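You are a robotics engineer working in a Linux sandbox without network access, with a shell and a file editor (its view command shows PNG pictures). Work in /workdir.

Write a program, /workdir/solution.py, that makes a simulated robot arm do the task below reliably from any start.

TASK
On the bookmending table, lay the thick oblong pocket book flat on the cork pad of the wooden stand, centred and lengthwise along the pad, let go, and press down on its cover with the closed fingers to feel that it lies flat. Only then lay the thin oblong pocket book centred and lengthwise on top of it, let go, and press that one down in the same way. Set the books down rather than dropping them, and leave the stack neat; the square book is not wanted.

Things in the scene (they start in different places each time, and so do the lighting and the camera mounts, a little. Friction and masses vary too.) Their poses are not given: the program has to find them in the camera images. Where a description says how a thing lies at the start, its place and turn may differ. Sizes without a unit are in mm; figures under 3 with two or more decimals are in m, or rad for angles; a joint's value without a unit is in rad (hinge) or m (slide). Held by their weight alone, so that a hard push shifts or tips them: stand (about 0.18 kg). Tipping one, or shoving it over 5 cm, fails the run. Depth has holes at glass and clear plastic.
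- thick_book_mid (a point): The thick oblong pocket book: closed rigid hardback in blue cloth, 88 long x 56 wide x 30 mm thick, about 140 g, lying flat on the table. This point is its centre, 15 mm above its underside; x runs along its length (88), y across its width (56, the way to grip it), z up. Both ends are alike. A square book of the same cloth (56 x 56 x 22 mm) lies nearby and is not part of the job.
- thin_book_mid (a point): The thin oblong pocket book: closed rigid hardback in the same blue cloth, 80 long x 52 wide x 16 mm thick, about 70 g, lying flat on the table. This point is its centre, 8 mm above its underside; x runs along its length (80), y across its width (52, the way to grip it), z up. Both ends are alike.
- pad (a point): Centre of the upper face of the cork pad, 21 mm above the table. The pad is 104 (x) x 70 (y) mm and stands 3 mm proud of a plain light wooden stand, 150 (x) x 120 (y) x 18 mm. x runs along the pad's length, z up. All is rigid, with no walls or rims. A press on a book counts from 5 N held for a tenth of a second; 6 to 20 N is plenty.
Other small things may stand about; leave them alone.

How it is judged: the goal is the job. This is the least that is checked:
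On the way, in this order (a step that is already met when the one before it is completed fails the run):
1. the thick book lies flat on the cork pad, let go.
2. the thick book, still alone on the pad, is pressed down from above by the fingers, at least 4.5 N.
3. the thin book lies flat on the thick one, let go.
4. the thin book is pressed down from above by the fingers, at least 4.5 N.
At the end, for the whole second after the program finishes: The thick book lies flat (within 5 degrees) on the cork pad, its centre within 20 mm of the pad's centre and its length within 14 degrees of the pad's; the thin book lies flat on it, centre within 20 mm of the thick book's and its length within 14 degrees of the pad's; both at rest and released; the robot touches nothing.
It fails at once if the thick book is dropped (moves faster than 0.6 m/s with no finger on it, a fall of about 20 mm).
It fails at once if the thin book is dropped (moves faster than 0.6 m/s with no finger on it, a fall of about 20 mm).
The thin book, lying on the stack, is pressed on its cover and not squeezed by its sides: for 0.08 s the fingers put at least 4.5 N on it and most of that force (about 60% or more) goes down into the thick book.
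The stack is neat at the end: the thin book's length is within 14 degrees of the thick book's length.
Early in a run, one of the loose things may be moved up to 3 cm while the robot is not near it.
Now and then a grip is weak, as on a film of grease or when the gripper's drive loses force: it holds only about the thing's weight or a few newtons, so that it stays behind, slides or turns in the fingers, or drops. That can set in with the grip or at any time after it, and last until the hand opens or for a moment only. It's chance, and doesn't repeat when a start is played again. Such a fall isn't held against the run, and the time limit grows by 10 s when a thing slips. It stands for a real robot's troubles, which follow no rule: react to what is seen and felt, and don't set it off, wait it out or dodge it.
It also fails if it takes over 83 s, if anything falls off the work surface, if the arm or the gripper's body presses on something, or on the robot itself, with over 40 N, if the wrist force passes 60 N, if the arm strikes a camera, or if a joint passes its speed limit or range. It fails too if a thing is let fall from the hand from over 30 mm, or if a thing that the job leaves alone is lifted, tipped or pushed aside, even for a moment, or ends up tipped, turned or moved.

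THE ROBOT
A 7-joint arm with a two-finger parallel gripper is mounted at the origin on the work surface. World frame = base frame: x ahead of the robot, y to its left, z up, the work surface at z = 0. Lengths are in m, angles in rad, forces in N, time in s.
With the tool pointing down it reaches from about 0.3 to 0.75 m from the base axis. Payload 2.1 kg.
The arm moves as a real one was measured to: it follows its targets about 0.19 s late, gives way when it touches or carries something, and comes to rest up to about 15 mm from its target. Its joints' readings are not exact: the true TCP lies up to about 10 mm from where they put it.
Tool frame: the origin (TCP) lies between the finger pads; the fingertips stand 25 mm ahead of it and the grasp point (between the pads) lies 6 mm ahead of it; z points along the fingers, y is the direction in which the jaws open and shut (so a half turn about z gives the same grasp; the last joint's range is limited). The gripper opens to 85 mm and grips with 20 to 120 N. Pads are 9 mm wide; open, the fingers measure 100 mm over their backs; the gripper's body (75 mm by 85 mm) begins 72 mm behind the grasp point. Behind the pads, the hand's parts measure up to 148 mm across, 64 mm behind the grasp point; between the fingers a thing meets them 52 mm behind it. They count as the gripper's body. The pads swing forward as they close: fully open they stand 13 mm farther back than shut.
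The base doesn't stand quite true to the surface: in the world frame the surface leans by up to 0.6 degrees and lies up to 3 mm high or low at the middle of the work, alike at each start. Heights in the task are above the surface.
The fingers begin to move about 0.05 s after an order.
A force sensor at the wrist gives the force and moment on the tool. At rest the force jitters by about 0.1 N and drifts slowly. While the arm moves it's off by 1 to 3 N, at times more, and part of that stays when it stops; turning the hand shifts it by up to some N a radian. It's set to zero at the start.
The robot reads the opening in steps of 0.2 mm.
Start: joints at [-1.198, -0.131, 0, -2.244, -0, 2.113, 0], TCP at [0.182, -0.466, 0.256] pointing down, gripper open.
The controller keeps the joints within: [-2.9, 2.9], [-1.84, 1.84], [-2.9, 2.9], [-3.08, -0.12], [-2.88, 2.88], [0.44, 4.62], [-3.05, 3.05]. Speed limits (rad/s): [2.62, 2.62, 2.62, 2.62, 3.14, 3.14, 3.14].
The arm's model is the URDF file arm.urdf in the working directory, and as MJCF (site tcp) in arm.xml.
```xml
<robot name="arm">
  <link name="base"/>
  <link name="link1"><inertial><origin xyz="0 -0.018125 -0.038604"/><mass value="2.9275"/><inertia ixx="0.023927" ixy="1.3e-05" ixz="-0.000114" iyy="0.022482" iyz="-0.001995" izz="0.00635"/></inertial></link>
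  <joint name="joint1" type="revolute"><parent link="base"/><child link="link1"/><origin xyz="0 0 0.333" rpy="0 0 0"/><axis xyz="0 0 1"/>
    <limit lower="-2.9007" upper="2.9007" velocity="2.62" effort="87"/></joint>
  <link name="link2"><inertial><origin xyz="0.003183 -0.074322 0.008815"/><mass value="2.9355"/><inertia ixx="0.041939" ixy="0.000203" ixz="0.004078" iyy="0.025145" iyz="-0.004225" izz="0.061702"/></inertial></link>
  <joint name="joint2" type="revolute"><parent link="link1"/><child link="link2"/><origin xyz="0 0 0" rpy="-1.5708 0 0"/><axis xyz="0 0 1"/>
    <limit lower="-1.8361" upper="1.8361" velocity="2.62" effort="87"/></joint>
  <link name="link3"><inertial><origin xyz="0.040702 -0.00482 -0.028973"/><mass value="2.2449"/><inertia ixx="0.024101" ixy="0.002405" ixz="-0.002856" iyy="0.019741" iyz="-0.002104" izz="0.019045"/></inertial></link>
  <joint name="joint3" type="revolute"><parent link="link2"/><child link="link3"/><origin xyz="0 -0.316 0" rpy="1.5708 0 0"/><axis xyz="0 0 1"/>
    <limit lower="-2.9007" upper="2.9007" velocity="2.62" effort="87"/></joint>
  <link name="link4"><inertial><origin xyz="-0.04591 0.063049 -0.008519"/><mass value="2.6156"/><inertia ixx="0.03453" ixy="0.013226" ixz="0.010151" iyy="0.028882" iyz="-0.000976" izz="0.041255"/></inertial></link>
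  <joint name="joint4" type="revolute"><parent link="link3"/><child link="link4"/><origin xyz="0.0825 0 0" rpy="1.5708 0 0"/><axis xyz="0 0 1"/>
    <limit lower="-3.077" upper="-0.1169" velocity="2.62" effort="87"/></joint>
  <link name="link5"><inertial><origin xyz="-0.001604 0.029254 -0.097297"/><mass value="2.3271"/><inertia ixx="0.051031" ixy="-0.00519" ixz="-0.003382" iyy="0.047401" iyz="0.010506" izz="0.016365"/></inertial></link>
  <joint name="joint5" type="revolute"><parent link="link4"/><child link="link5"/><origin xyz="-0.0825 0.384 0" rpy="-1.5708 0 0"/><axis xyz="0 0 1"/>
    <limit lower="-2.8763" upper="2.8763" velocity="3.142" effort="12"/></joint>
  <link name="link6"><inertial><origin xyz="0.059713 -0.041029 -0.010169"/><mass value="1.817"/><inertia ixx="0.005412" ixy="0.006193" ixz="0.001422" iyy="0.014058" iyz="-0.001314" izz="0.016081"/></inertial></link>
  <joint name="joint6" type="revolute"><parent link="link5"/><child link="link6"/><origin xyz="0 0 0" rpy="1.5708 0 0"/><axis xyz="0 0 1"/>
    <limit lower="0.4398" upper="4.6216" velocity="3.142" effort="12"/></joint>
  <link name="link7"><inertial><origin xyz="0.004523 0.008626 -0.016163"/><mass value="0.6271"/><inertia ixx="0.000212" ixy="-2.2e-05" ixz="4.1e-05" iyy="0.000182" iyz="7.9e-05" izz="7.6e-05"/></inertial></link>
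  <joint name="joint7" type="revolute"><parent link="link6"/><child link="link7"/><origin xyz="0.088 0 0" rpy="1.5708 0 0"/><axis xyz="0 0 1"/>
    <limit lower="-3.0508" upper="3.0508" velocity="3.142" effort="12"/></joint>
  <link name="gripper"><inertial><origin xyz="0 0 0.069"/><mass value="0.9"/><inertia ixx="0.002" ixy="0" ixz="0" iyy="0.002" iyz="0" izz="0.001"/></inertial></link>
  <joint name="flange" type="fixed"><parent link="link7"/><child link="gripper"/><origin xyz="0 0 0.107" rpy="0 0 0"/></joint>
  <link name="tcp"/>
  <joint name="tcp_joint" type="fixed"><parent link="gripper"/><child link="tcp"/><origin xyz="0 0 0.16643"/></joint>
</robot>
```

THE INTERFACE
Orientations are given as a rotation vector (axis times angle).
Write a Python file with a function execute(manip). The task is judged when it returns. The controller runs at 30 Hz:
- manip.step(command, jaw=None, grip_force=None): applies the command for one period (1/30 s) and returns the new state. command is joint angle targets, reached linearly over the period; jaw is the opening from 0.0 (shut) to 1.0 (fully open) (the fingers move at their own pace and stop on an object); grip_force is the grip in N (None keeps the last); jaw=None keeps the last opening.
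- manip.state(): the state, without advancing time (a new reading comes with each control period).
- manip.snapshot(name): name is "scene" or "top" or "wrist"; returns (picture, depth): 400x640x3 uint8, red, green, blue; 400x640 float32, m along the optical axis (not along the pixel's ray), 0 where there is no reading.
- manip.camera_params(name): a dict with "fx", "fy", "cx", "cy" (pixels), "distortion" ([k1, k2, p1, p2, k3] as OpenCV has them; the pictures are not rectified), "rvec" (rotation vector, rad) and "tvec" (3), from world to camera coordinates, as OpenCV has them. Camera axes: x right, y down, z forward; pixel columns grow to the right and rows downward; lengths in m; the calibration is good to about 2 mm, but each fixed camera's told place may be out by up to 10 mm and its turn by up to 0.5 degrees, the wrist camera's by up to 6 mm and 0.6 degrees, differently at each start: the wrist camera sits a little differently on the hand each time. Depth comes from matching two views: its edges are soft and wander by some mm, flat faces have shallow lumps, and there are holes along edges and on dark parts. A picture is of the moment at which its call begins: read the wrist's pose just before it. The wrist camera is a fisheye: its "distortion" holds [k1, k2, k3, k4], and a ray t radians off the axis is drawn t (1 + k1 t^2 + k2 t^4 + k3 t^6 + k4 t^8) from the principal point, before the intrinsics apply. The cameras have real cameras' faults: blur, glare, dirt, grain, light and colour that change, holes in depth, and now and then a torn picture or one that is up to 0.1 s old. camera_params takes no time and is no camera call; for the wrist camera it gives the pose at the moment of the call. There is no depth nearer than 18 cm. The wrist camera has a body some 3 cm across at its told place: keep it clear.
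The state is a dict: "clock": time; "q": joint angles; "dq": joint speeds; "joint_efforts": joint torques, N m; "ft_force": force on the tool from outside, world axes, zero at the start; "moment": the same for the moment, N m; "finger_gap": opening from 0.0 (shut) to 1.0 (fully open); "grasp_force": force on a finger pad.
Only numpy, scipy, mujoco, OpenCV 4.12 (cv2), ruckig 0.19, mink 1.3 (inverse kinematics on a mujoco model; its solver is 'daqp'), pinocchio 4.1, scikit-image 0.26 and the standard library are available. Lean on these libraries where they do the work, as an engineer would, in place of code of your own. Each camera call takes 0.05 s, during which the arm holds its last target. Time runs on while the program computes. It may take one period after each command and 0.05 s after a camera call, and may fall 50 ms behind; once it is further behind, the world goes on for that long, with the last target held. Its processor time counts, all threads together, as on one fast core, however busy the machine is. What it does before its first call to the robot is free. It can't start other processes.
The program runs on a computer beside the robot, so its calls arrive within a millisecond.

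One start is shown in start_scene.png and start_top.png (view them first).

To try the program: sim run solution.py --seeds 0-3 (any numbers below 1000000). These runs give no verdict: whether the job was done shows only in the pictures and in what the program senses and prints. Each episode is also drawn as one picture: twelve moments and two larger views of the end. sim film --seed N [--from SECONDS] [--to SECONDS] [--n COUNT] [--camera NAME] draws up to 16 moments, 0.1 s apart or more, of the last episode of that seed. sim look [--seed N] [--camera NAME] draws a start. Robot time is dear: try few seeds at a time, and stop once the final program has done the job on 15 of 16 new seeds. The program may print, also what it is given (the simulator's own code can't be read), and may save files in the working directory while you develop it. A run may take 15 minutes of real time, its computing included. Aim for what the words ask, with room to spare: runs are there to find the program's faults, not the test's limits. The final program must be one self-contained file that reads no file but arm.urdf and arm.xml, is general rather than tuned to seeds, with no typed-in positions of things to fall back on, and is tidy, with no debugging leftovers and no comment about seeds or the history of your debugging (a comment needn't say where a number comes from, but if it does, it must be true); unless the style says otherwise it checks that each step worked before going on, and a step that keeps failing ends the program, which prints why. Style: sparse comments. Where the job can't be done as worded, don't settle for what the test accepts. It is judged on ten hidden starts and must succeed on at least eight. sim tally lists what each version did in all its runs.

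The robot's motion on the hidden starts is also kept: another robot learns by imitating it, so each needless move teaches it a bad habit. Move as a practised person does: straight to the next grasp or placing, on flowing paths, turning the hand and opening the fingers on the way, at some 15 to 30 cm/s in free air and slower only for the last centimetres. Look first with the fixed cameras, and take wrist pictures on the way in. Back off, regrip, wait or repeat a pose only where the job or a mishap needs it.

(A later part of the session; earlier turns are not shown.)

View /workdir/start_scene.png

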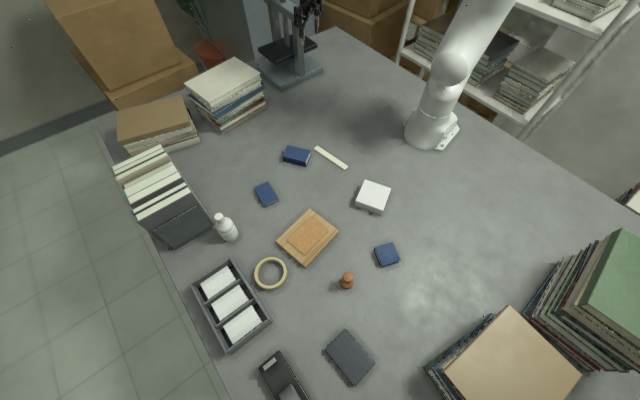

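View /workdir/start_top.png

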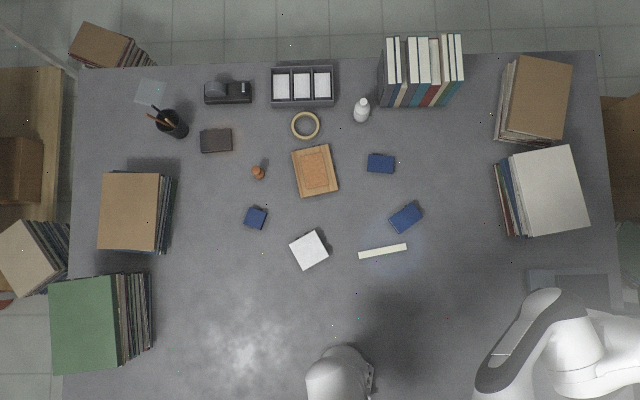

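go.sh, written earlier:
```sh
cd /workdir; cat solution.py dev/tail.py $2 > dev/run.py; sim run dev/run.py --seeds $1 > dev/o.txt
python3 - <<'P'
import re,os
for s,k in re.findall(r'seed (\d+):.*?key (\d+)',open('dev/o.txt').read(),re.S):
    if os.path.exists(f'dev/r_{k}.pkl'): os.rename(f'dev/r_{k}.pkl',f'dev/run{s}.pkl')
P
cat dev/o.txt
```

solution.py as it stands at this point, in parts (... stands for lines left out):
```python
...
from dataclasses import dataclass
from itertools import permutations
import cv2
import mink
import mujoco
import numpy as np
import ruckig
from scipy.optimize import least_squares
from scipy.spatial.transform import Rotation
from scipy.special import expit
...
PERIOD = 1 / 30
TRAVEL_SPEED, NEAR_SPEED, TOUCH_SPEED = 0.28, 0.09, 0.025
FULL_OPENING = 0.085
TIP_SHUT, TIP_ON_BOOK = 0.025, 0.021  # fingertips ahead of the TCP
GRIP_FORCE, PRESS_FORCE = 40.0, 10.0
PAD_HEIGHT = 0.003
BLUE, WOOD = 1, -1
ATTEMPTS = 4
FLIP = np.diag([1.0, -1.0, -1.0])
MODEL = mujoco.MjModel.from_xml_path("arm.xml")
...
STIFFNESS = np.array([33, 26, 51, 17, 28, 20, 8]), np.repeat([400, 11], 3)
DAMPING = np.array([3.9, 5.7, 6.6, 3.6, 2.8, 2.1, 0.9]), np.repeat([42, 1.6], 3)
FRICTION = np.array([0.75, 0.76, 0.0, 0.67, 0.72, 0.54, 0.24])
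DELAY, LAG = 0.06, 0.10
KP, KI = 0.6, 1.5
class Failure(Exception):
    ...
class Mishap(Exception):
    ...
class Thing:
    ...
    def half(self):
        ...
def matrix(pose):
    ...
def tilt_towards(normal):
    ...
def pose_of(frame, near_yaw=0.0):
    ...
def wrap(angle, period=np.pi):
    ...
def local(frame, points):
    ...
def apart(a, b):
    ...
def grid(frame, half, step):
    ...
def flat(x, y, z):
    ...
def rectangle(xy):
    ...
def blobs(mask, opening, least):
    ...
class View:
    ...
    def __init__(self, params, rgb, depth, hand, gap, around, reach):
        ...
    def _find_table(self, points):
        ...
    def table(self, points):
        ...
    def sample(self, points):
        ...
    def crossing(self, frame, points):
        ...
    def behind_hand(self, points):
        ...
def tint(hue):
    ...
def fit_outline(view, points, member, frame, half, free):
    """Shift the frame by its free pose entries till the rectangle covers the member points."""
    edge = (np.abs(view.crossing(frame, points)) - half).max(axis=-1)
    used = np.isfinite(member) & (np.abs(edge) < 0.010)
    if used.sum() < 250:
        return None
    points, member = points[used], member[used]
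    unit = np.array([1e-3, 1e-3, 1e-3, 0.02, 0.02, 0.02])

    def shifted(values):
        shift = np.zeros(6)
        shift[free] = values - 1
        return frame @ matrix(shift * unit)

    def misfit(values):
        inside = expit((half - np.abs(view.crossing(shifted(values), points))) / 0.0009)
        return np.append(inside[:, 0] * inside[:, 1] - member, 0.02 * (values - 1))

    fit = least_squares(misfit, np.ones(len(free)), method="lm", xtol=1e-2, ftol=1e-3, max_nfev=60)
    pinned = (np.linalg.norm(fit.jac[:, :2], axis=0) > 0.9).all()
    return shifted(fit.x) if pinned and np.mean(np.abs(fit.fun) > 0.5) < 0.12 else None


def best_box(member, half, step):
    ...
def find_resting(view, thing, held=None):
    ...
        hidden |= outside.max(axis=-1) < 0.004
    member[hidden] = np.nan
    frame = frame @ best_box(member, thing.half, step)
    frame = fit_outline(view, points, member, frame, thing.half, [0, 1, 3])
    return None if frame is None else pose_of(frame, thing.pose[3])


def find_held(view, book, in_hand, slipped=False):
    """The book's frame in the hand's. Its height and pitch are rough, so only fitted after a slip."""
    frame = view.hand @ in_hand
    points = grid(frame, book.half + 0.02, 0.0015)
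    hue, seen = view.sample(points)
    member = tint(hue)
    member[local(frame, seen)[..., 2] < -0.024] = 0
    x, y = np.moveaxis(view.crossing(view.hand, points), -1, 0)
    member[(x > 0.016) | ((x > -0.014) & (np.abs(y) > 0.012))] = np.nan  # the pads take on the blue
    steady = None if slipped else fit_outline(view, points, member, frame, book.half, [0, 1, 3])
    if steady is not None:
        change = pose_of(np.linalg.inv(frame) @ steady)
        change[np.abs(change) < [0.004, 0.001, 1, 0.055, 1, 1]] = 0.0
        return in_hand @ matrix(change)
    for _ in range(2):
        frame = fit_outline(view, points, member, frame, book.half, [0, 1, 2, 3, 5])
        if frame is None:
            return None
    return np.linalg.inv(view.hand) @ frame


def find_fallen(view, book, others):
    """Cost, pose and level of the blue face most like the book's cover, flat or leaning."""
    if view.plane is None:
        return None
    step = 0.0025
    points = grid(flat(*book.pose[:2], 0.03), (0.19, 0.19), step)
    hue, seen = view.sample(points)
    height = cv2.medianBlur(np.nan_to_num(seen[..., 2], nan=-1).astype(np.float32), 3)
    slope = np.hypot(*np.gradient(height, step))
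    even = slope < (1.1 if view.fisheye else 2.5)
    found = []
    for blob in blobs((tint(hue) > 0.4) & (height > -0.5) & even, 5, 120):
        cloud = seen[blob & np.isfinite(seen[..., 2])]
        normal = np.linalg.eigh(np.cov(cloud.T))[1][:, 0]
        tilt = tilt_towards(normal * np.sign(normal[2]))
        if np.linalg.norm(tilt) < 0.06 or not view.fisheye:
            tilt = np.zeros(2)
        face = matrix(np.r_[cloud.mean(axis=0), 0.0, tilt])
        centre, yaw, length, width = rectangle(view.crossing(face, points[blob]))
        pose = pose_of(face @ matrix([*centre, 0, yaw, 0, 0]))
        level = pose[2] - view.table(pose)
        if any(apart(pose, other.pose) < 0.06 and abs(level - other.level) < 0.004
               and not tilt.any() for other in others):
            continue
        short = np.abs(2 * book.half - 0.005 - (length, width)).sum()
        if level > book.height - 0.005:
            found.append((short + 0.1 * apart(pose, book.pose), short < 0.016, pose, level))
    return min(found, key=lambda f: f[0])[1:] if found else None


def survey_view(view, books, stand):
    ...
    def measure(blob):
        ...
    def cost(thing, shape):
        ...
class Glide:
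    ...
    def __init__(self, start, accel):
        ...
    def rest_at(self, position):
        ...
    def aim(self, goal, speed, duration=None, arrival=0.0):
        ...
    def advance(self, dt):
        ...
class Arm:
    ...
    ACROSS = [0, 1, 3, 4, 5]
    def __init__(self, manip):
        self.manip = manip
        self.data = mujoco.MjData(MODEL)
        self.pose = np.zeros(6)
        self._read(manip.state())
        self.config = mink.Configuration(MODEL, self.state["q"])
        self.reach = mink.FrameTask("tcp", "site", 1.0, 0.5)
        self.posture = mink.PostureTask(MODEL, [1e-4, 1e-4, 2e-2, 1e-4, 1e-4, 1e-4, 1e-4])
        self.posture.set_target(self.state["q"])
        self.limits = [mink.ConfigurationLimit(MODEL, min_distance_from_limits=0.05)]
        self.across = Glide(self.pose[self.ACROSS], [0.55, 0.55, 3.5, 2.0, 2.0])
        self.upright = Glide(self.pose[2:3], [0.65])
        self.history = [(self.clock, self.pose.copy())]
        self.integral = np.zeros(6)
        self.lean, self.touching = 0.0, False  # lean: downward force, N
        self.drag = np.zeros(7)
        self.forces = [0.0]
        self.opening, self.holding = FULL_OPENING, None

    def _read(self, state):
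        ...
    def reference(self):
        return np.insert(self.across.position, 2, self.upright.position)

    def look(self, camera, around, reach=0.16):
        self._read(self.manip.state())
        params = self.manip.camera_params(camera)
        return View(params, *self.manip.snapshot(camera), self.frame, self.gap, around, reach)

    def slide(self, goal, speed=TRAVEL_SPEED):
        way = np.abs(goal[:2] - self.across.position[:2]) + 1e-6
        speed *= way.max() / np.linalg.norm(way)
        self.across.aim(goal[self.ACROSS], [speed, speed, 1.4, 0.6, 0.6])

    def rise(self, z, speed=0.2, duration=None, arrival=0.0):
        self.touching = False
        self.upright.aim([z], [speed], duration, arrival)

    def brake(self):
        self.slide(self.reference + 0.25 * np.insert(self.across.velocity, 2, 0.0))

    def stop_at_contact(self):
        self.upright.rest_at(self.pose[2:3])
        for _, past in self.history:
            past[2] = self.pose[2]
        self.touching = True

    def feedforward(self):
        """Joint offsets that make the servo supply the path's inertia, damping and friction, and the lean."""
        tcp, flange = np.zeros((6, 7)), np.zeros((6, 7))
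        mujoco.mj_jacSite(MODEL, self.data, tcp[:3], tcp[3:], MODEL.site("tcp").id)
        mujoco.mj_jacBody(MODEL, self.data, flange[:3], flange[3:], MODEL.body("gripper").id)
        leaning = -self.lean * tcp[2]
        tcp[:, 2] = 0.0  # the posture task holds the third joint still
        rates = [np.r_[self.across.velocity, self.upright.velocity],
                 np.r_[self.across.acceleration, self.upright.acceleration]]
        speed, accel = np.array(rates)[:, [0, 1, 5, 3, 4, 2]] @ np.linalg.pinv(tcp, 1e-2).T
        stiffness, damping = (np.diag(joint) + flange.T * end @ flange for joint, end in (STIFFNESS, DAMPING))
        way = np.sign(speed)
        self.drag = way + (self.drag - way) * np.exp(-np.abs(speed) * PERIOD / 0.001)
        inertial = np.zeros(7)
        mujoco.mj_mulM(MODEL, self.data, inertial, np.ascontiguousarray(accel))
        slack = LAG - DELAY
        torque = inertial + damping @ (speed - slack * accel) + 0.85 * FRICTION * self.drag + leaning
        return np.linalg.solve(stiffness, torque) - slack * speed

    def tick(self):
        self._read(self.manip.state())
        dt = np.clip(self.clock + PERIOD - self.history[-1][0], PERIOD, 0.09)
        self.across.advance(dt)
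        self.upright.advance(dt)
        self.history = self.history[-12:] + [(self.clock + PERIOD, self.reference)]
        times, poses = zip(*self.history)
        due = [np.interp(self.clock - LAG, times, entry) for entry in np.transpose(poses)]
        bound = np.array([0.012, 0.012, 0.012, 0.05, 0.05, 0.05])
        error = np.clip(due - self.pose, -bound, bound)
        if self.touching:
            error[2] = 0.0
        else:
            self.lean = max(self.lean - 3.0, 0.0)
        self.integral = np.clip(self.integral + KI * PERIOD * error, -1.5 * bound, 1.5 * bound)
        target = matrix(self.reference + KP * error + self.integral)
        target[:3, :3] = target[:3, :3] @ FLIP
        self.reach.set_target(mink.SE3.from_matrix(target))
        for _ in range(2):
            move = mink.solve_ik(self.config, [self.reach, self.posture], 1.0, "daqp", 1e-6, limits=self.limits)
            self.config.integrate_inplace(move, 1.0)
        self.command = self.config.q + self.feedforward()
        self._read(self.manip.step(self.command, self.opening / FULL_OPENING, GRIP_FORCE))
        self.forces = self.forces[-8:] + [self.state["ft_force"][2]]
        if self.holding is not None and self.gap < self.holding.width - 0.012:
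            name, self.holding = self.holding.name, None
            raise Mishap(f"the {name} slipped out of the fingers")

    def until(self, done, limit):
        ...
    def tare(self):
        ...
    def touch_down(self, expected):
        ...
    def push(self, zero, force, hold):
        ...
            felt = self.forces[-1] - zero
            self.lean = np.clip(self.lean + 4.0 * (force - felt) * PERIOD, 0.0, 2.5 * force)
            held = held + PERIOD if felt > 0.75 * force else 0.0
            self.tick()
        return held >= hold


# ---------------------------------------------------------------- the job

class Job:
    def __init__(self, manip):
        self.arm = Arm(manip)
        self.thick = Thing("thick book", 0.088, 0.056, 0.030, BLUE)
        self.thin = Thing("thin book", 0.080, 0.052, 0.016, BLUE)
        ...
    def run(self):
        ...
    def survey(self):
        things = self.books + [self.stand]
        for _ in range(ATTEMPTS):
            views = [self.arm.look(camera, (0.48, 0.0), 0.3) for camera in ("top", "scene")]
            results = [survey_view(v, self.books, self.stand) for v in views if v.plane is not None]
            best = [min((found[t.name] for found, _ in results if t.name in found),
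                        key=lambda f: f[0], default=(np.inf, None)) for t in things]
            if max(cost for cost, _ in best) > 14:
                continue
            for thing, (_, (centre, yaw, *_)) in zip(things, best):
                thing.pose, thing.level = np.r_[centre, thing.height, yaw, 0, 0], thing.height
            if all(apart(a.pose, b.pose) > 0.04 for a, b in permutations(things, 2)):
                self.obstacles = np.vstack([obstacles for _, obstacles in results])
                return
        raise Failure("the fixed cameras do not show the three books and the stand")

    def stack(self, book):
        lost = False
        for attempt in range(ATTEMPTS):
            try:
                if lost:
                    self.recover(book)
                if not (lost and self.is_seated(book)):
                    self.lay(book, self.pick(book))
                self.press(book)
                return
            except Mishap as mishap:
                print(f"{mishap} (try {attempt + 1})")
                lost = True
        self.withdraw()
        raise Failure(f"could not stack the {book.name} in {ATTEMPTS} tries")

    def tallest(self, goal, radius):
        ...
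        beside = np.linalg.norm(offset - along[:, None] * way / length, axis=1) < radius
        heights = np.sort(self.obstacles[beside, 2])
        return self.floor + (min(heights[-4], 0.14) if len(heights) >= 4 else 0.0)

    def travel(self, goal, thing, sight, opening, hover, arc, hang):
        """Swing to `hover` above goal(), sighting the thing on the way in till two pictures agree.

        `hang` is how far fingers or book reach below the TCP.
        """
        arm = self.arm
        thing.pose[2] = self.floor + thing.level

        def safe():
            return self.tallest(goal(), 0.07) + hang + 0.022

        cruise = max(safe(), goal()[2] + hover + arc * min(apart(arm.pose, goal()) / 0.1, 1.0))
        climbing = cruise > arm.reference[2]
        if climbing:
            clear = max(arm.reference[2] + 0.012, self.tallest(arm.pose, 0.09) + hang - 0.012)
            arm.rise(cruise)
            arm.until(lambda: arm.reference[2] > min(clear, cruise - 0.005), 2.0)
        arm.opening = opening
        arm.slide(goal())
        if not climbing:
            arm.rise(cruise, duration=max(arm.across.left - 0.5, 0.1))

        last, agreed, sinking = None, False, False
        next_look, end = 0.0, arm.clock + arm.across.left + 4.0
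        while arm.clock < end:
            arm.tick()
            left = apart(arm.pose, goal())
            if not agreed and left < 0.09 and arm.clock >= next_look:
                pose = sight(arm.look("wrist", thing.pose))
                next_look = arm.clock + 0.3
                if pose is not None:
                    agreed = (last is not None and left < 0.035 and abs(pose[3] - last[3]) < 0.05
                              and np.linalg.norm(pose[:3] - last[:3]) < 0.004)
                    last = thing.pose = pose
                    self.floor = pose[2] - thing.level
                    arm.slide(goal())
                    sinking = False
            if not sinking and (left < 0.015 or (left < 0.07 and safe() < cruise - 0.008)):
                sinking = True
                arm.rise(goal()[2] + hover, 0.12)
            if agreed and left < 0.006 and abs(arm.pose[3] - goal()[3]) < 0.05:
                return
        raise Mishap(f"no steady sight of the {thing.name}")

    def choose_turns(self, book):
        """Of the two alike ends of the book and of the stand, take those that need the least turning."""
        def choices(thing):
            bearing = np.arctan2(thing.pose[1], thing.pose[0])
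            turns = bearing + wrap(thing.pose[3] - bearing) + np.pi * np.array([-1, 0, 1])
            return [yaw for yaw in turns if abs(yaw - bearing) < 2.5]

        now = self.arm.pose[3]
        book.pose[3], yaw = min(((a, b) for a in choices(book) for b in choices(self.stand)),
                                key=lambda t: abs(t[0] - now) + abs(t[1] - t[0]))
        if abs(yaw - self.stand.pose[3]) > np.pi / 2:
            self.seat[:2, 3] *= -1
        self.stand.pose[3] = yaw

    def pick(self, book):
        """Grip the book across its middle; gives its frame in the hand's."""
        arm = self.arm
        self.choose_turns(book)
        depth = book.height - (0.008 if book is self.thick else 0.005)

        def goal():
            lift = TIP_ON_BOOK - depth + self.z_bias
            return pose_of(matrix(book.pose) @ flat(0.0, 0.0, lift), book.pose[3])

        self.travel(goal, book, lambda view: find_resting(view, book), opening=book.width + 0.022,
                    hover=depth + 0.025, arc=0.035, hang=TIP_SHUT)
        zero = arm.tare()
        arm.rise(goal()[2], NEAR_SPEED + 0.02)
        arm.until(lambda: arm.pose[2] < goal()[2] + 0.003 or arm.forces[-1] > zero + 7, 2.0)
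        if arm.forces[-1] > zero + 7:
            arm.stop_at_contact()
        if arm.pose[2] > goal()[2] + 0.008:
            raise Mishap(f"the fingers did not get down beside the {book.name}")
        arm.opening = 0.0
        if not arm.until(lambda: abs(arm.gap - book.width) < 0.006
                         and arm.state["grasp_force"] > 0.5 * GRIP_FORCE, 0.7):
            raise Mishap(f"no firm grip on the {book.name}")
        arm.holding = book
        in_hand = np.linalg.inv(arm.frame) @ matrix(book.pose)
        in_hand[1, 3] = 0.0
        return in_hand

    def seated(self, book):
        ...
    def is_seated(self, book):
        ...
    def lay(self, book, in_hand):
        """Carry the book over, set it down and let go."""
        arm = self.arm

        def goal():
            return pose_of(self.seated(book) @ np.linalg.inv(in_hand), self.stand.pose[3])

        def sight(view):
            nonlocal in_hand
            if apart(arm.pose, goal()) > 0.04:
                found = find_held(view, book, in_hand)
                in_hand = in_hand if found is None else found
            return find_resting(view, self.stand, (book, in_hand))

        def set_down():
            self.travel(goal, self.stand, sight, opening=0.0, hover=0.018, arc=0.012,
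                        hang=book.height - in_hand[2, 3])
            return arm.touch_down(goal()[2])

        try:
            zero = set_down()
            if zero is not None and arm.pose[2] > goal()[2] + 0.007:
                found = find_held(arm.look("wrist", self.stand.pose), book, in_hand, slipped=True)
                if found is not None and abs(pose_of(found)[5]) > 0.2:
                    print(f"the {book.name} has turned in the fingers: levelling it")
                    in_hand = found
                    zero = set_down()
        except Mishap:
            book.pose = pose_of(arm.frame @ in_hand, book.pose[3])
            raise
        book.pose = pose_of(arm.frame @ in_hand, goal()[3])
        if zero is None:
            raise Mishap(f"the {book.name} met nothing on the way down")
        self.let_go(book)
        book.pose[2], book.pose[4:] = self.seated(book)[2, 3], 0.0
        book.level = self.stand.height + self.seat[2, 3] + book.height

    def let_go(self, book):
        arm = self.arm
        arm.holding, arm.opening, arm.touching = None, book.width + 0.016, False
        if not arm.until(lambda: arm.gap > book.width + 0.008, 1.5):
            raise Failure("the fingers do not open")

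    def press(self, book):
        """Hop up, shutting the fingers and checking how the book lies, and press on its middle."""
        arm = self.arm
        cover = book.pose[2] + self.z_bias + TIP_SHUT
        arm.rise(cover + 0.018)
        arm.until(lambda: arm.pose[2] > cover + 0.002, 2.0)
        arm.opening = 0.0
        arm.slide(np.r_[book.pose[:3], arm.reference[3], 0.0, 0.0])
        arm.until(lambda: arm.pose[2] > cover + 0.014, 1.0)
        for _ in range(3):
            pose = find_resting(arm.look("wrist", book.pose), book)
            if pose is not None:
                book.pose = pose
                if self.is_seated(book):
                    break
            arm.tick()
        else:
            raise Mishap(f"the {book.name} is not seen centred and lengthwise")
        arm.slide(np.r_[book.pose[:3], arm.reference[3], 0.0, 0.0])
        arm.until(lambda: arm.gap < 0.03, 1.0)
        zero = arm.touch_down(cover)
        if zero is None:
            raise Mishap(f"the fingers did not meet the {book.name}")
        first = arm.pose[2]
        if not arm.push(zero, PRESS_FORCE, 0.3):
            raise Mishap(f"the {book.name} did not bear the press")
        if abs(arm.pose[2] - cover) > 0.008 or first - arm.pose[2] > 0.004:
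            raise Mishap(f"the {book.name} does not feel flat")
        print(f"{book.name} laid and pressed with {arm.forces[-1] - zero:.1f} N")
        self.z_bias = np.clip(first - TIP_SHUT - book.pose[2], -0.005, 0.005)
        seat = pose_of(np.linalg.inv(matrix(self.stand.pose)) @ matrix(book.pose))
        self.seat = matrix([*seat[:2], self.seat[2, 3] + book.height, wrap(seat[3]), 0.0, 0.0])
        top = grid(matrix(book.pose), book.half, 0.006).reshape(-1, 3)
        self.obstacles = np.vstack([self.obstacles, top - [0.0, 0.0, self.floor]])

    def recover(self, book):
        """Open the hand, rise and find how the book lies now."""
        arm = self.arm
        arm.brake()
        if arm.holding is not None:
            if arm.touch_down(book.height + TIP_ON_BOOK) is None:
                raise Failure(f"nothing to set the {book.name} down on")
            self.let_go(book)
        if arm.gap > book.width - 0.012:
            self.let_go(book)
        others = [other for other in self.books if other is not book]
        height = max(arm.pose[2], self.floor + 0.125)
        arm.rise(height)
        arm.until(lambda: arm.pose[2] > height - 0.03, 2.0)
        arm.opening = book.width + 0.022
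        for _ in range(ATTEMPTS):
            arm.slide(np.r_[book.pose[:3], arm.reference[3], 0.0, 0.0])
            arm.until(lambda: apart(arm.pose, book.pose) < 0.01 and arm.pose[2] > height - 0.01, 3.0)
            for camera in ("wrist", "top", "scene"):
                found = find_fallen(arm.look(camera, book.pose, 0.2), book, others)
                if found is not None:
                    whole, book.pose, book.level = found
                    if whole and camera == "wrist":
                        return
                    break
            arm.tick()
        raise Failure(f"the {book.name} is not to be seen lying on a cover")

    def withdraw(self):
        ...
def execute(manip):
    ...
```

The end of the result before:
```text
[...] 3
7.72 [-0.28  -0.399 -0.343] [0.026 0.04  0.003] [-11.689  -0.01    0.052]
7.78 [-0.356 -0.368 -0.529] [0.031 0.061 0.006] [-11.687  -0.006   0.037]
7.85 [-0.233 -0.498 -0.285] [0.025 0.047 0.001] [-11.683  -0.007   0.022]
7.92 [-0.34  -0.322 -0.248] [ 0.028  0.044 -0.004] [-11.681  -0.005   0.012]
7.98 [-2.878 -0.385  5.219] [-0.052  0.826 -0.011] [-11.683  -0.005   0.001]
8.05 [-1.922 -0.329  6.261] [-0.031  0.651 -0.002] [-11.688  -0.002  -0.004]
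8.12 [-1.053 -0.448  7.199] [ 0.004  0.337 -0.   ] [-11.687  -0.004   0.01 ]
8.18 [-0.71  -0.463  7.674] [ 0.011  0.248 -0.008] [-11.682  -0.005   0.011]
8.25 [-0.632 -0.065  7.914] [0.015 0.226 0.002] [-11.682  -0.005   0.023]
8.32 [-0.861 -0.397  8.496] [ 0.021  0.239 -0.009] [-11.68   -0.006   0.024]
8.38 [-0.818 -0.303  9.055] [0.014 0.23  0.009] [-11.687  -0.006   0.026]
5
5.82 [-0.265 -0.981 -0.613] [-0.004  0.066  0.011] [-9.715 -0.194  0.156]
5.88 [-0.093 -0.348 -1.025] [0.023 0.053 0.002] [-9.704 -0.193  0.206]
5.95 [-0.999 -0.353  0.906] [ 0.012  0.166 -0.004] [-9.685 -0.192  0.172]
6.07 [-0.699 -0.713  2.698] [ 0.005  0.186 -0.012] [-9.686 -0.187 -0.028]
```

```bash
cd /workdir; cat > dev/p4.py <<'E'
s=open('solution.py').read()
def rep(a,b):
    global s
    assert s.count(a)==1,(s.count(a),a);s=s.replace(a,b)
def span(a,b,new):
    global s
    i=s.index(a);j=s.index(b,i);s=s[:i]+new+s[j:]
span('def find_held','def find_fallen','''def find_held(view, book, in_hand):
    """The book's frame in the hand's, with the sideways offset at which this camera sees it."""
    frame = view.hand @ in_hand
    points = grid(frame, book.half + 0.02, 0.0015)
    hue, seen = view.sample(points)
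    hue, near = np.nan_to_num(hue).astype(np.float32), np.ones((7, 7))
    high = np.maximum(cv2.dilate(hue, near), max(0.6 * np.percentile(hue, 90), 0.1))
    low = np.minimum(cv2.erode(hue, near), 0)
    member = np.clip(2.5 * ((hue - low) / (high - low) - 0.5) + 0.5, 0, 1)
    member[local(frame, seen)[..., 2] < -0.024] = 0
    member[view.crossing(view.hand, points)[..., 0] > -0.014] = np.nan  # the pads take on the blue
    frame = fit_outline(view, points, member, frame, book.half, [1])
    found = in_hand if frame is None else np.linalg.inv(view.hand) @ frame
    return found if abs(found[1, 3]) < 0.008 else in_hand


''')
rep('''    """Shift the frame by its free pose entries till the rectangle covers the member points."""''','''    """Shift the frame by its free pose entries till the rectangle covers the member points."""''')
rep("    pinned = (np.linalg.norm(fit.jac[:, :2], axis=0) > 0.9).all()","    pinned = (np.linalg.norm(fit.jac[:, :2], axis=0) > 0.9).all()")
rep('''        self.forces = [0.0]
        self.opening, self.holding = FULL_OPENING, None
''','''        self.loads, self.unloaded = [np.zeros(6)], np.zeros(6)
        self.opening, self.holding, self.slipped = FULL_OPENING, None, False
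''')
span('    def stop_at_contact','    def feedforward','''    def stop_at_contact(self):
        self.across.rest_at(self.pose[self.ACROSS])
        self.upright.rest_at(self.pose[2:3])
        self.history = [(self.clock, self.pose.copy())]
        self.unloaded = np.median(self.loads[:8], axis=0)
        self.touching = True

''')
span('        self.forces = self.forces[-8:]','    def until','''        self.loads = self.loads[-10:] + [np.r_[self.state["ft_force"], self.state["moment"]]]
        if self.holding is not None:
            self.slipped |= self.state["grasp_force"] < 0.6 * GRIP_FORCE
            if self.gap < self.holding.width - 0.012:
                name, self.holding = self.holding.name, None
                raise Mishap(f"the {name} slipped out of the fingers")

''')
span('    def tare','# ---------------------------------------------------------------- the job','''    @property
    def force(self):
        return self.loads[-1][2]

    def tare(self):
        return np.median(self.loads, axis=0)[2]

    def touch_down(self, expected, doubt=0.006):
        """Lower the hand till it meets something, slowly from `doubt` above the expected height."""
        zero = self.tare()
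        if self.reference[2] > expected + doubt + 0.006:
            self.rise(expected + doubt, NEAR_SPEED, arrival=-TOUCH_SPEED)
            self.until(lambda: self.upright.left < PERIOD or self.force > zero + 6, 3.0)
        self.rise(expected - 0.016, TOUCH_SPEED)
        met = self.until(lambda: self.force > zero + 3, self.upright.left + 0.3)
        if met:
            self.stop_at_contact()
        return met

    def push(self, force, hold):
        """Lean on what the hand touches; true once about that force has been held."""
        end, held = self.clock + 2.5, 0.0
        self.lean = 0.7 * force
        while held < hold and self.clock < end:
            felt = self.force - self.unloaded[2]
            self.lean = np.clip(self.lean + 4.0 * (force - felt) * PERIOD, 0.0, 2.5 * force)
            held = held + PERIOD if felt > 0.75 * force else 0.0
            self.tick()
        return held >= hold

    def bearing_end(self, point):
        """+1 or -1: on which side of the point, along the hand's x, the load bears."""
        load = np.mean(self.loads[-4:], axis=0) - self.unloaded
        moment = load[3:] - np.cross(point - self.data.body("link7").xpos, load[:3])
        return -np.sign(moment @ self.frame[:3, 1])

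    def roll(self, pivot, angle):
        """Ease off, then pitch the hand about the pivot frame till something is met."""
        self.rise(self.pose[2] + 0.002)
        self.until(lambda: self.upright.left == 0 and self.force < self.unloaded[2] + 1.5, 0.8)
        turn = pivot @ matrix([0, 0, 0, 0, 0, angle]) @ np.linalg.inv(pivot)
        goal, duration = pose_of(turn @ self.frame, self.pose[3]), abs(angle) / 0.3
        self.slide(goal, duration=duration)
        self.rise(goal[2], duration=duration)
        self.until(lambda: self.force > self.unloaded[2] + 3.5, duration + 0.2)
        self.stop_at_contact()


''')
rep("def slide(self, goal, speed=TRAVEL_SPEED):","def slide(self, goal, duration=None):")
rep("speed *= way.max()","speed = TRAVEL_SPEED * way.max()")
rep("[speed, speed, 1.4, 0.6, 0.6])","[speed, speed, 1.4, 0.8, 0.8], duration)")
span('            best = [min((found','            if all(apart','''            sightings = [[found[t.name] for found, _ in results if t.name in found and found[t.name][0] < 14]
                         for t in things]
            if not all(sightings):
                continue
            for thing, seen in zip(things, sightings):
                _, (best, yaw, *_) = min(seen, key=lambda f: f[0])
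                centre = np.mean([shape[0] for _, shape in seen if apart(shape[0], best) < 0.04], axis=0)
                thing.pose, thing.level = np.r_[centre, thing.height, yaw, 0, 0], thing.height
''')
rep('''        `hang` is how far fingers or book reach below the TCP.
''','''        `hang` is how far fingers or book reach below the TCP. A touch from below ends the move.
''')
span('        last, agreed, sinking','    def choose_turns','''        last, agreed, sinking = None, False, False
        next_look, end, zero = 0.0, arm.clock + arm.across.left + 3.0, arm.tare()
        while arm.clock < end:
            arm.tick()
            left = apart(arm.pose, goal())
            if sinking and arm.force > zero + 8:
                arm.stop_at_contact()
                return
            if not sinking:
                zero = arm.tare()
            if not agreed and left < 0.095 and arm.clock >= next_look:
                pose = sight(arm.look("wrist", thing.pose))
                next_look = arm.clock + 0.3
                if pose is not None:
                    agreed = (last is not None and left < 0.04 and abs(pose[3] - last[3]) < 0.05
                              and np.linalg.norm(pose[:3] - last[:3]) < 0.004)
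                    last = thing.pose = pose
                    self.floor = pose[2] - thing.level
                    arm.slide(goal())
            if sinking or left < 0.015 or (left < 0.07 and safe() < cruise - 0.008):
                sinking = True
                arm.rise(goal()[2] + hover + 0.02 * arm.slipped, 0.12)
            if agreed and left < 0.006 and np.abs(arm.pose - goal())[3:].max() < 0.05:
                return
        if last is None:
            raise Mishap(f"the wrist camera does not show the {thing.name}")

''')
rep('''        zero = arm.tare()
        arm.rise(goal()[2], NEAR_SPEED + 0.02)
        arm.until(lambda: arm.pose[2] < goal()[2] + 0.003 or arm.forces[-1] > zero + 7, 2.0)
        if arm.forces[-1] > zero + 7:
            arm.stop_at_contact()
''','''        if not arm.touching:
            zero = arm.tare()
            arm.rise(goal()[2], NEAR_SPEED + 0.02)
            arm.until(lambda: arm.pose[2] < goal()[2] + 0.003 or arm.force > zero + 7, 2.0)
            if arm.force > zero + 7:
                arm.stop_at_contact()
''')
rep('''        arm = self.arm
        self.choose_turns(book)
''','''        arm = self.arm
        arm.slipped = False
        self.choose_turns(book)
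''')
rep("arm.state[\"grasp_force\"] > 0.5 * GRIP_FORCE","arm.state[\"grasp_force\"] > 0.75 * GRIP_FORCE")
span('        def sight(view):','    def let_go','''        def sight(view):
            nonlocal in_hand
            if apart(arm.pose, goal()) > 0.04:
                in_hand = find_held(view, book, in_hand)
            return find_resting(view, self.stand, (book, in_hand))

        try:
            self.travel(goal, self.stand, sight, opening=0.0, hover=0.018, arc=0.012,
                        hang=book.height - in_hand[2, 3])
            if not (arm.touching or arm.touch_down(goal()[2], 0.022 if arm.slipped else 0.006)):
                raise Mishap(f"the {book.name} met nothing on the way down")
            if arm.pose[2] > goal()[2] + 0.007:
                self.settle(book)
        finally:
            book.pose = pose_of(arm.frame @ in_hand, goal()[3])
        self.let_go(book)
        book.pose[2], book.pose[4:] = self.seated(book)[2, 3], 0.0
        book.level = self.stand.height + self.seat[2, 3] + book.height

    def settle(self, book):
        """The book has slid or swung in the fingers: roll it down about the end that bears."""
        print(f"the {book.name} has shifted in the fingers: settling it before letting go")
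        arm = self.arm
        under = arm.frame.copy()
        under[2, 3] = self.seated(book)[2, 3] - book.height + self.z_bias
        arm.push(7.0, 0.15)
        end = arm.bearing_end(under[:3, 3])
        arm.roll(under @ flat(end * 0.33 * book.length, 0.0, 0.0), -end * 0.7)

''')
rep('''        arm.until(lambda: arm.gap < 0.03, 1.0)
        zero = arm.touch_down(cover)
        if zero is None:
''','''        arm.until(lambda: arm.gap < 0.03 and np.hypot(*arm.pose[4:]) < 0.05, 1.5)
        if not arm.touch_down(cover):
''')
rep("arm.push(zero, PRESS_FORCE, 0.3)","arm.push(PRESS_FORCE, 0.3)")
rep("abs(arm.pose[2] - cover) > 0.008","abs(arm.pose[2] - cover) > 0.011")
rep("{arm.forces[-1] - zero:.1f}","{arm.force - arm.unloaded[2]:.1f}")
rep("np.clip(first - TIP_SHUT - book.pose[2], -0.005, 0.005)","np.clip(first - TIP_SHUT - book.pose[2], -0.007, 0.007)")
rep('''            if arm.touch_down(book.height + TIP_ON_BOOK) is None:
                raise Failure(f"nothing to set the {book.name} down on")
            self.let_go(book)
''','''            if not arm.touch_down(self.floor + TIP_ON_BOOK, doubt=0.07):
                raise Failure(f"nothing to set the {book.name} down on")
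''')
rep('''            try:
                if lost:
                    self.recover(book)
''','''            try:
                if lost:
                    self.recover(book)
''')
open('solution.py','w').write(s)
E
python3 dev/p4.py
cat > dev/inj_pitch.py <<'E'

_pk0=Job.pick
def _pick(s,book):
    # grip with a pitched hand but report a level grip: same as a book that swung in the pads
    if getattr(book,'done',0): return _pk0(s,book)
    book.done=1;ang=.42 if book is s.thick else -.3
    tr=s.travel
    def tr2(goal,*a,**k):
        tr(goal,*a,**k);A=s.arm
        A.slide(pose_of(matrix(goal())@matrix([0,0,0,0,0,ang]),goal()[3]));A.until(lambda:A.across.left==0,2);A.until(lambda:False,.3)
    s.travel=tr2
    ih=_pk0(s,book);del s.travel
    p=pose_of(ih);print('true in hand',_f(p));p[4:]=0;p[0]=0
    A=s.arm;A.rise(A.pose[2]+.06);A.until(lambda:A.upright.left==0,2)
    return matrix(p)
Job.pick=_pick
_meth(Job,'settle')
E
bash dev/go.sh 6 dev/inj_pitch.py;  bash dev/go.sh 7-9
```

```text
seed 6: ran (31.18 s, 0.07 s of it while the program computed)
  peaks (forces smoothed over 0.04 s; joint_speed as a share of its limit): {'wrist_N': 10.13, 'joint_speed': 0.42}
  printed:
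    key 1686
      1.47 resting thick [510.9 -316.7 41.6 | 17.4 -0.0 0.0] 4ms hand [431.0 -341.5 112.4 | -2.7 0.0 0.1]
      1.78 resting thick [510.9 -314.8 41.7 | 19.0 -0.0 0.0] 4ms hand [495.3 -313.0 107.4 | 14.0 -0.0 0.1]
    4.33 pick done hand [508.9 -314.2 38.5 | 19.1 -7.8 22.8] gap 53.5 zb 0.0 [0.3 0.0 3.6 | -0.1 -0.1 -24.1]
    true in hand [0.3 0.0 3.6 | -0.1 -0.1 -24.1]
      6.67 held thick [0.0 0.0 3.6 | -0.1 -0.0 0.0] 4ms hand [560.2 -25.9 92.9 | 1.0 -2.0 5.5]
      6.67 resting stand [582.2 56.5 29.9 | -5.6 -0.0 0.0] 8ms hand [560.2 -25.9 92.9 | 1.0 -2.0 5.5]
      6.98 resting stand [582.5 58.2 30.8 | -5.4 -0.0 0.0] 12ms hand [570.3 43.8 92.7 | -2.8 -1.0 1.8]
    7.70 touch_down done hand [583.2 56.8 74.0 | -5.5 -0.2 -0.1] gap 53.1 zb 0.0 exp 60.2
    the thick book has shifted in the fingers: settling it before letting go
    9.53 settle done hand [594.8 55.4 61.2 | -5.6 2.0 22.4] gap 53.1 zb 0.0 
      10.43 resting thick [600.4 55.2 65.9 | -5.9 -0.0 0.0] 8ms hand [594.6 54.9 103.0 | -5.7 2.3 22.2]
      10.52 resting thick [600.4 55.0 63.1 | -6.6 -0.0 0.0] 4ms hand [594.3 54.7 105.7 | -5.7 2.1 21.9]
      10.60 resting thick [600.1 54.7 63.2 | -7.2 -0.0 0.0] 4ms hand [593.6 54.9 107.8 | -5.6 1.9 21.3]
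    the thick book is not seen centred and lengthwise (try 1)
      11.22 fallen thick (np.True_, '[600.1 55.2 64.1 | -7.1 -0.0 0.0]', np.float64(0.05092311433450794)) 4ms hand [597.1 54.8 130.2 | -5.5 0.4 1.5]
    11.22 recover done hand [597.1 54.8 130.2 | -5.5 0.4 1.5] gap 77.8 zb 0.0 
      11.30 resting thick [599.3 55.5 64.1 | -6.6 -0.0 0.0] 4ms hand [598.6 54.6 135.7 | -5.6 0.2 0.4]
      11.62 resting thick [598.7 55.9 64.1 | -7.1 -0.0 0.0] 8ms hand [597.3 55.3 126.6 | -6.8 -0.1 -0.0]
    12.63 pick done hand [597.1 55.7 61.8 | -7.0 -0.1 0.0] gap 53.3 zb 0.0 [1.6 0.0 2.3 | -0.0 0.1 -0.0]
      13.00 resting stand [582.7 59.1 30.6 | -5.4 -0.0 0.0] 8ms hand [597.1 55.8 66.5 | -7.0 -0.1 0.0]
      13.32 resting stand [582.6 58.9 30.7 | -5.4 -0.0 0.0] 8ms hand [595.5 57.1 85.9 | -6.6 -0.1 -0.3]
    14.30 touch_down done hand [579.9 59.5 61.6 | -5.5 -0.1 0.0] gap 53.1 zb 0.0 exp 61.3
      15.17 resting thick [581.0 60.5 63.8 | -3.7 -0.0 0.0] 8ms hand [581.4 59.6 104.5 | -5.5 -0.1 -0.0]
    16.38 touch_down done hand [581.0 59.9 83.6 | -5.4 -0.1 -0.0] gap -0.0 zb 0.0 exp 88.7
    thick book laid and pressed with 9.7 N
    16.82 press done hand [580.7 59.9 83.2 | -5.4 -0.1 0.0] gap -0.0 zb -5.2 
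      18.05 resting thin  None 4ms hand [607.1 -62.6 110.6 | -44.8 -0.1 0.0]
      18.37 resting thin  [633.2 -157.0 29.3 | -74.4 -0.0 0.0] 7ms hand [621.0 -130.2 110.0 | -67.3 -0.1 0.1]
      18.68 resting thin  [633.0 -158.0 29.1 | -74.6 -0.0 0.0] 8ms hand [631.0 -150.8 83.8 | -73.6 -0.0 0.2]
    21.00 pick done hand [632.6 -158.8 32.8 | -74.7 -16.6 -4.6] gap 49.1 zb -5.2 [-1.7 0.0 -3.3 | 0.1 -0.0 17.2]
    true in hand [-1.7 0.0 -3.3 | 0.1 -0.0 17.2]
      23.13 held thin  [-0.0 0.7 -3.3 | 0.1 0.0 0.0] 4ms hand [606.0 -25.5 112.7 | -32.6 -6.9 -3.1]
      23.13 resting stand [582.2 58.0 30.1 | -5.3 -0.0 0.0] 8ms hand [606.0 -25.5 112.7 | -32.6 -6.9 -3.1]
      23.45 resting stand [582.7 58.5 30.7 | -5.7 -0.0 0.0] 8ms hand [594.9 42.1 112.0 | -10.0 -3.3 -1.6]
    24.20 touch_down done hand [580.3 58.0 93.2 | -4.0 -0.1 0.5] gap 48.5 zb -5.2 exp 83.0
    the thin book has shifted in the fingers: settling it before letting go
    26.43 settle done hand [572.9 60.9 83.8 | -3.7 -1.1 -15.8] gap 48.5 zb -5.2 
      27.30 resting thin  None 8ms hand [572.8 63.1 114.8 | -3.7 -1.1 -15.2]
      27.38 resting thin  [579.6 59.3 80.0 | -11.2 -0.0 0.0] 8ms hand [574.4 62.4 117.6 | -3.7 -1.1 -14.6]
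      27.47 resting thin  [582.8 59.9 80.1 | -7.8 -0.0 0.0] 4ms hand [575.3 61.8 120.2 | -3.7 -1.0 -13.6]
    28.62 touch_down done hand [583.2 57.8 99.6 | -3.8 -0.1 0.1] gap -0.0 zb -5.2 exp 99.5
    thin book laid and pressed with 9.8 N
    29.05 press done hand [583.2 57.8 99.4 | -3.8 -0.1 0.1] gap -0.0 zb -5.5 
seed 6 drawn, picture: /workdir/pics/film_22_6.png
1 run
seed 7: ran (19.2 s)
  peaks (forces smoothed over 0.04 s; joint_speed as a share of its limit): {'wrist_N': 10.19, 'joint_speed': 0.37}
  printed:
    key 20408
      1.97 resting thick [632.4 -232.5 39.0 | -123.3 -0.0 0.0] 8ms hand [549.9 -263.7 112.3 | -114.2 -0.0 -0.1]
      2.28 resting thick [633.1 -232.3 39.6 | -123.5 -0.0 0.0] 4ms hand [613.7 -232.4 108.4 | -121.3 0.0 0.1]
    3.33 pick done hand [634.1 -232.4 38.0 | -123.7 -0.1 -0.0] gap 53.5 zb 0.0 [0.5 0.0 1.6 | 0.1 -0.1 0.1]
      5.10 held thick [0.5 -3.2 1.6 | 0.1 -0.1 0.1] 4ms hand [583.1 -39.9 92.1 | -43.3 -0.1 -0.0]
      5.10 resting stand [568.1 33.0 26.1 | -10.8 -0.0 0.0] 12ms hand [583.1 -39.9 92.1 | -43.3 -0.1 -0.0]
      5.42 resting stand [570.3 33.5 26.9 | -11.1 -0.0 0.0] 8ms hand [573.5 13.7 90.5 | -19.3 -0.0 -0.0]
    6.50 touch_down done hand [569.5 36.9 58.8 | -11.0 -0.1 -0.1] gap 53.3 zb 0.0 exp 58.3
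      7.33 resting thick [567.5 33.7 60.0 | -12.3 -0.0 0.0] 4ms hand [570.8 37.1 101.0 | -11.0 -0.0 -0.2]
    8.38 touch_down done hand [567.3 32.5 83.2 | -11.0 -0.1 0.0] gap -0.0 zb 0.0 exp 84.9
    thick book laid and pressed with 9.8 N
    8.82 press done hand [567.1 32.5 83.0 | -11.0 -0.1 0.0] gap -0.0 zb -1.7 
      10.42 resting thin  [454.2 -258.3 22.5 | 9.6 -0.0 0.0] 8ms hand [460.2 -176.2 108.0 | 4.0 0.0 0.1]
      10.73 resting thin  [454.3 -259.4 23.3 | 9.2 -0.0 0.0] 5ms hand [430.5 -238.5 106.5 | 7.9 0.0 0.1]
    12.18 pick done hand [454.7 -258.4 29.7 | 9.3 0.1 0.0] gap 49.1 zb -1.7 [-0.5 0.0 -6.3 | -0.0 -0.1 -0.0]
      13.72 held thin  [-0.5 -2.8 -6.3 | -0.0 -0.1 -0.0] 3ms hand [533.9 -52.2 111.1 | -6.0 0.1 -0.0]
      13.72 resting stand [570.2 32.6 27.1 | -10.9 -0.0 0.0] 10ms hand [533.9 -52.2 111.1 | -6.0 0.1 -0.0]
      14.03 resting stand [570.7 33.8 27.1 | -11.0 -0.0 0.0] 12ms hand [559.0 15.0 110.2 | -10.5 0.1 0.0]
    14.95 touch_down done hand [568.8 37.5 83.0 | -12.3 0.1 0.1] gap 48.7 zb -1.7 exp 82.4
      15.75 resting thin  [566.4 36.2 75.9 | -11.4 -0.0 0.0] 8ms hand [570.8 37.8 113.8 | -12.3 0.1 0.1]
    16.70 touch_down done hand [566.1 35.5 99.2 | -12.3 0.0 0.1] gap -0.0 zb -1.7 exp 99.4
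    thin book laid and pressed with 9.6 N
    17.13 press done hand [566.0 35.4 99.0 | -12.3 0.0 0.1] gap -0.0 zb -1.7 
seed 8: ran (19.77 s)
  peaks (forces smoothed over 0.04 s; joint_speed as a share of its limit): {'wrist_N': 10.26, 'joint_speed': 0.5}
  printed:
    key 8879
      1.63 resting thick [499.8 -168.0 37.8 | 47.0 -0.0 0.0] 4ms hand [419.0 -225.6 110.9 | 26.8 0.0 0.1]
      1.95 resting thick [501.5 -166.6 37.7 | 49.1 -0.0 0.0] 4ms hand [472.0 -176.6 108.6 | 47.0 -0.0 0.1]
    3.37 pick done hand [500.5 -166.9 34.6 | 49.2 -0.0 0.1] gap 53.7 zb 0.0 [0.9 0.0 3.2 | -0.1 -0.0 -0.1]
      4.63 held thick [0.9 -2.8 3.2 | -0.1 -0.0 -0.1] 4ms hand [504.1 -42.9 87.9 | 28.7 -0.0 0.2]
      4.63 resting stand None 8ms hand [504.1 -42.9 87.9 | 28.7 -0.0 0.2]
      4.95 resting stand [512.7 47.8 26.6 | 9.5 -0.0 0.0] 8ms hand [506.0 26.1 90.7 | 18.0 0.0 -0.1]
      5.27 resting stand [511.8 43.1 26.3 | 10.7 -0.0 0.0] 8ms hand [510.0 48.9 95.8 | 10.8 0.0 -0.0]
      5.58 resting stand [512.1 42.8 26.3 | 10.3 -0.0 0.0] 8ms hand [511.4 48.8 94.5 | 10.1 -0.0 0.1]
    7.03 touch_down done hand [510.8 44.4 56.1 | 10.3 0.0 0.1] gap 54.3 zb 0.0 exp 56.1
      7.87 resting thick [512.3 42.2 59.2 | 10.4 -0.0 0.0] 8ms hand [511.3 44.4 99.3 | 10.3 0.0 0.1]
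    8.95 touch_down done hand [511.8 43.5 82.5 | 10.2 0.0 0.0] gap -0.0 zb 0.0 exp 84.3
    thick book laid and pressed with 10.0 N
    9.38 press done hand [511.6 43.4 82.3 | 10.2 0.0 0.0] gap -0.0 zb -1.7 
      11.12 resting thin  [557.4 -317.0 24.7 | 82.0 -0.0 0.0] 4ms hand [543.1 -218.9 106.4 | 66.0 0.0 0.0]
      11.43 resting thin  [557.3 -316.4 24.7 | 81.7 -0.0 0.0] 4ms hand [551.8 -291.2 105.9 | 80.7 0.0 0.1]
    12.45 pick done hand [557.2 -316.8 32.6 | 82.0 0.0 0.1] gap 48.9 zb -1.7 [0.4 0.0 -8.0 | -0.3 -0.1 0.0]
      14.18 held thin  [0.4 -2.9 -7.9 | -0.3 -0.1 0.0] 4ms hand [522.4 -44.8 114.3 | 27.6 0.1 -0.0]
      14.18 resting stand [512.9 41.4 26.5 | 10.8 -0.0 0.0] 8ms hand [522.4 -44.8 114.3 | 27.6 0.1 -0.0]
      14.50 resting stand [512.7 42.5 26.4 | 10.7 -0.0 0.0] 12ms hand [515.3 24.5 112.7 | 14.6 0.1 0.0]
    15.45 touch_down done hand [512.1 46.1 83.6 | 10.8 0.1 -0.1] gap 48.5 zb -1.7 exp 83.3
      16.25 resting thin  [512.2 43.0 75.3 | 10.3 -0.0 0.0] 7ms hand [513.6 46.3 113.9 | 10.8 0.1 -0.1]
    17.20 touch_down done hand [511.7 42.6 98.5 | 10.6 0.0 0.0] gap -0.0 zb -1.7 exp 98.7
    thin book laid and pressed with 9.6 N
    17.70 press done hand [511.6 42.5 98.3 | 10.6 0.0 0.0] gap -0.0 zb -1.8 
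seed 9: ran (19.85 s)
  peaks (forces smoothed over 0.04 s; joint_speed as a share of its limit): {'wrist_N': 9.75, 'joint_speed': 0.5}
  printed:
    key 36186
      2.90 resting thick [534.8 231.4 39.9 | -12.8 -0.0 0.0] 4ms hand [502.0 136.5 112.7 | -20.0 0.0 -0.1]
      3.22 resting thick [539.3 245.6 39.7 | -12.2 -0.0 0.0] 7ms hand [533.3 203.6 109.6 | -15.4 -0.0 0.0]
      3.53 resting thick [534.3 232.2 39.8 | -13.7 -0.0 0.0] 8ms hand [537.9 236.1 92.1 | -13.3 -0.1 0.2]
      3.85 resting thick [534.8 232.2 39.6 | -13.3 -0.0 0.0] 4ms hand [538.2 242.9 84.2 | -12.9 -0.1 0.2]
    5.10 pick done hand [534.7 230.2 36.7 | -13.5 -0.1 -0.0] gap 53.5 zb 0.0 [-0.3 0.0 2.9 | 0.2 0.1 0.1]
      6.67 held thick [-0.3 1.1 2.9 | 0.2 0.1 0.1] 4ms hand [604.5 32.8 93.2 | 4.1 -0.1 -0.0]
      6.67 resting stand [638.7 -67.2 28.0 | 10.3 -0.0 0.0] 8ms hand [604.5 32.8 93.2 | 4.1 -0.1 -0.0]
      6.98 resting stand [638.8 -68.5 28.0 | 10.9 -0.0 0.0] 8ms hand [626.9 -39.2 93.1 | 9.2 -0.1 0.0]
    7.87 touch_down done hand [640.0 -70.2 58.5 | 10.9 -0.1 0.0] gap 53.3 zb 0.0 exp 58.1
      8.70 resting thick [639.1 -68.7 60.8 | 11.5 -0.0 0.0] 8ms hand [641.7 -70.5 101.9 | 10.9 -0.1 -0.0]
    9.75 touch_down done hand [639.0 -67.9 84.1 | 11.0 0.1 0.1] gap -0.0 zb 0.0 exp 86.0
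    thick book laid and pressed with 9.9 N
    10.18 press done hand [638.8 -67.9 83.8 | 11.0 0.1 0.1] gap -0.0 zb -1.7 
      11.55 resting thin  [446.3 -267.1 24.0 | 74.6 -0.0 0.0] 8ms hand [508.4 -194.4 108.6 | 52.1 0.1 0.1]
      11.87 resting thin  [445.7 -267.8 23.5 | 74.3 -0.0 0.0] 8ms hand [456.5 -247.8 107.3 | 69.9 0.2 0.2]
    12.92 pick done hand [444.3 -269.0 32.6 | 74.6 0.0 -0.0] gap 48.9 zb -1.7 [1.5 0.0 -9.0 | -0.3 0.0 0.0]
      14.25 held thin  [1.5 1.7 -9.0 | -0.3 0.0 0.0] 0ms hand [571.1 -133.9 112.4 | 33.8 0.1 -0.1]
      14.25 resting stand None 16ms hand [571.1 -133.9 112.4 | 33.8 0.1 -0.1]
      14.57 resting stand [638.7 -69.7 27.8 | 11.0 -0.0 0.0] 8ms hand [624.1 -83.3 112.7 | 15.9 0.1 -0.1]
      14.88 resting stand [639.0 -69.6 28.0 | 10.5 -0.0 0.0] 8ms hand [640.2 -67.3 102.0 | 11.6 -0.0 0.0]
    15.60 touch_down done hand [638.2 -73.3 86.8 | 11.3 -0.0 0.0] gap 48.1 zb -1.7 exp 86.1
      16.40 resting thin  [638.7 -71.6 77.0 | 11.2 -0.0 0.0] 4ms hand [640.6 -73.6 115.5 | 11.2 -0.0 -0.0]
    17.35 touch_down done hand [638.2 -71.8 100.0 | 11.3 -0.0 0.1] gap -0.0 zb -1.7 exp 100.3
    thin book laid and pressed with 10.1 N
    17.78 press done hand [638.1 -71.8 99.8 | 11.3 -0.0 0.0] gap -0.0 zb -1.9 
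seed 7 drawn, picture: /workdir/pics/film_25_7.png
seed 8 drawn, picture: /workdir/pics/film_25_8.png
seed 9 drawn, picture: /workdir/pics/film_25_9.png
3 run
```

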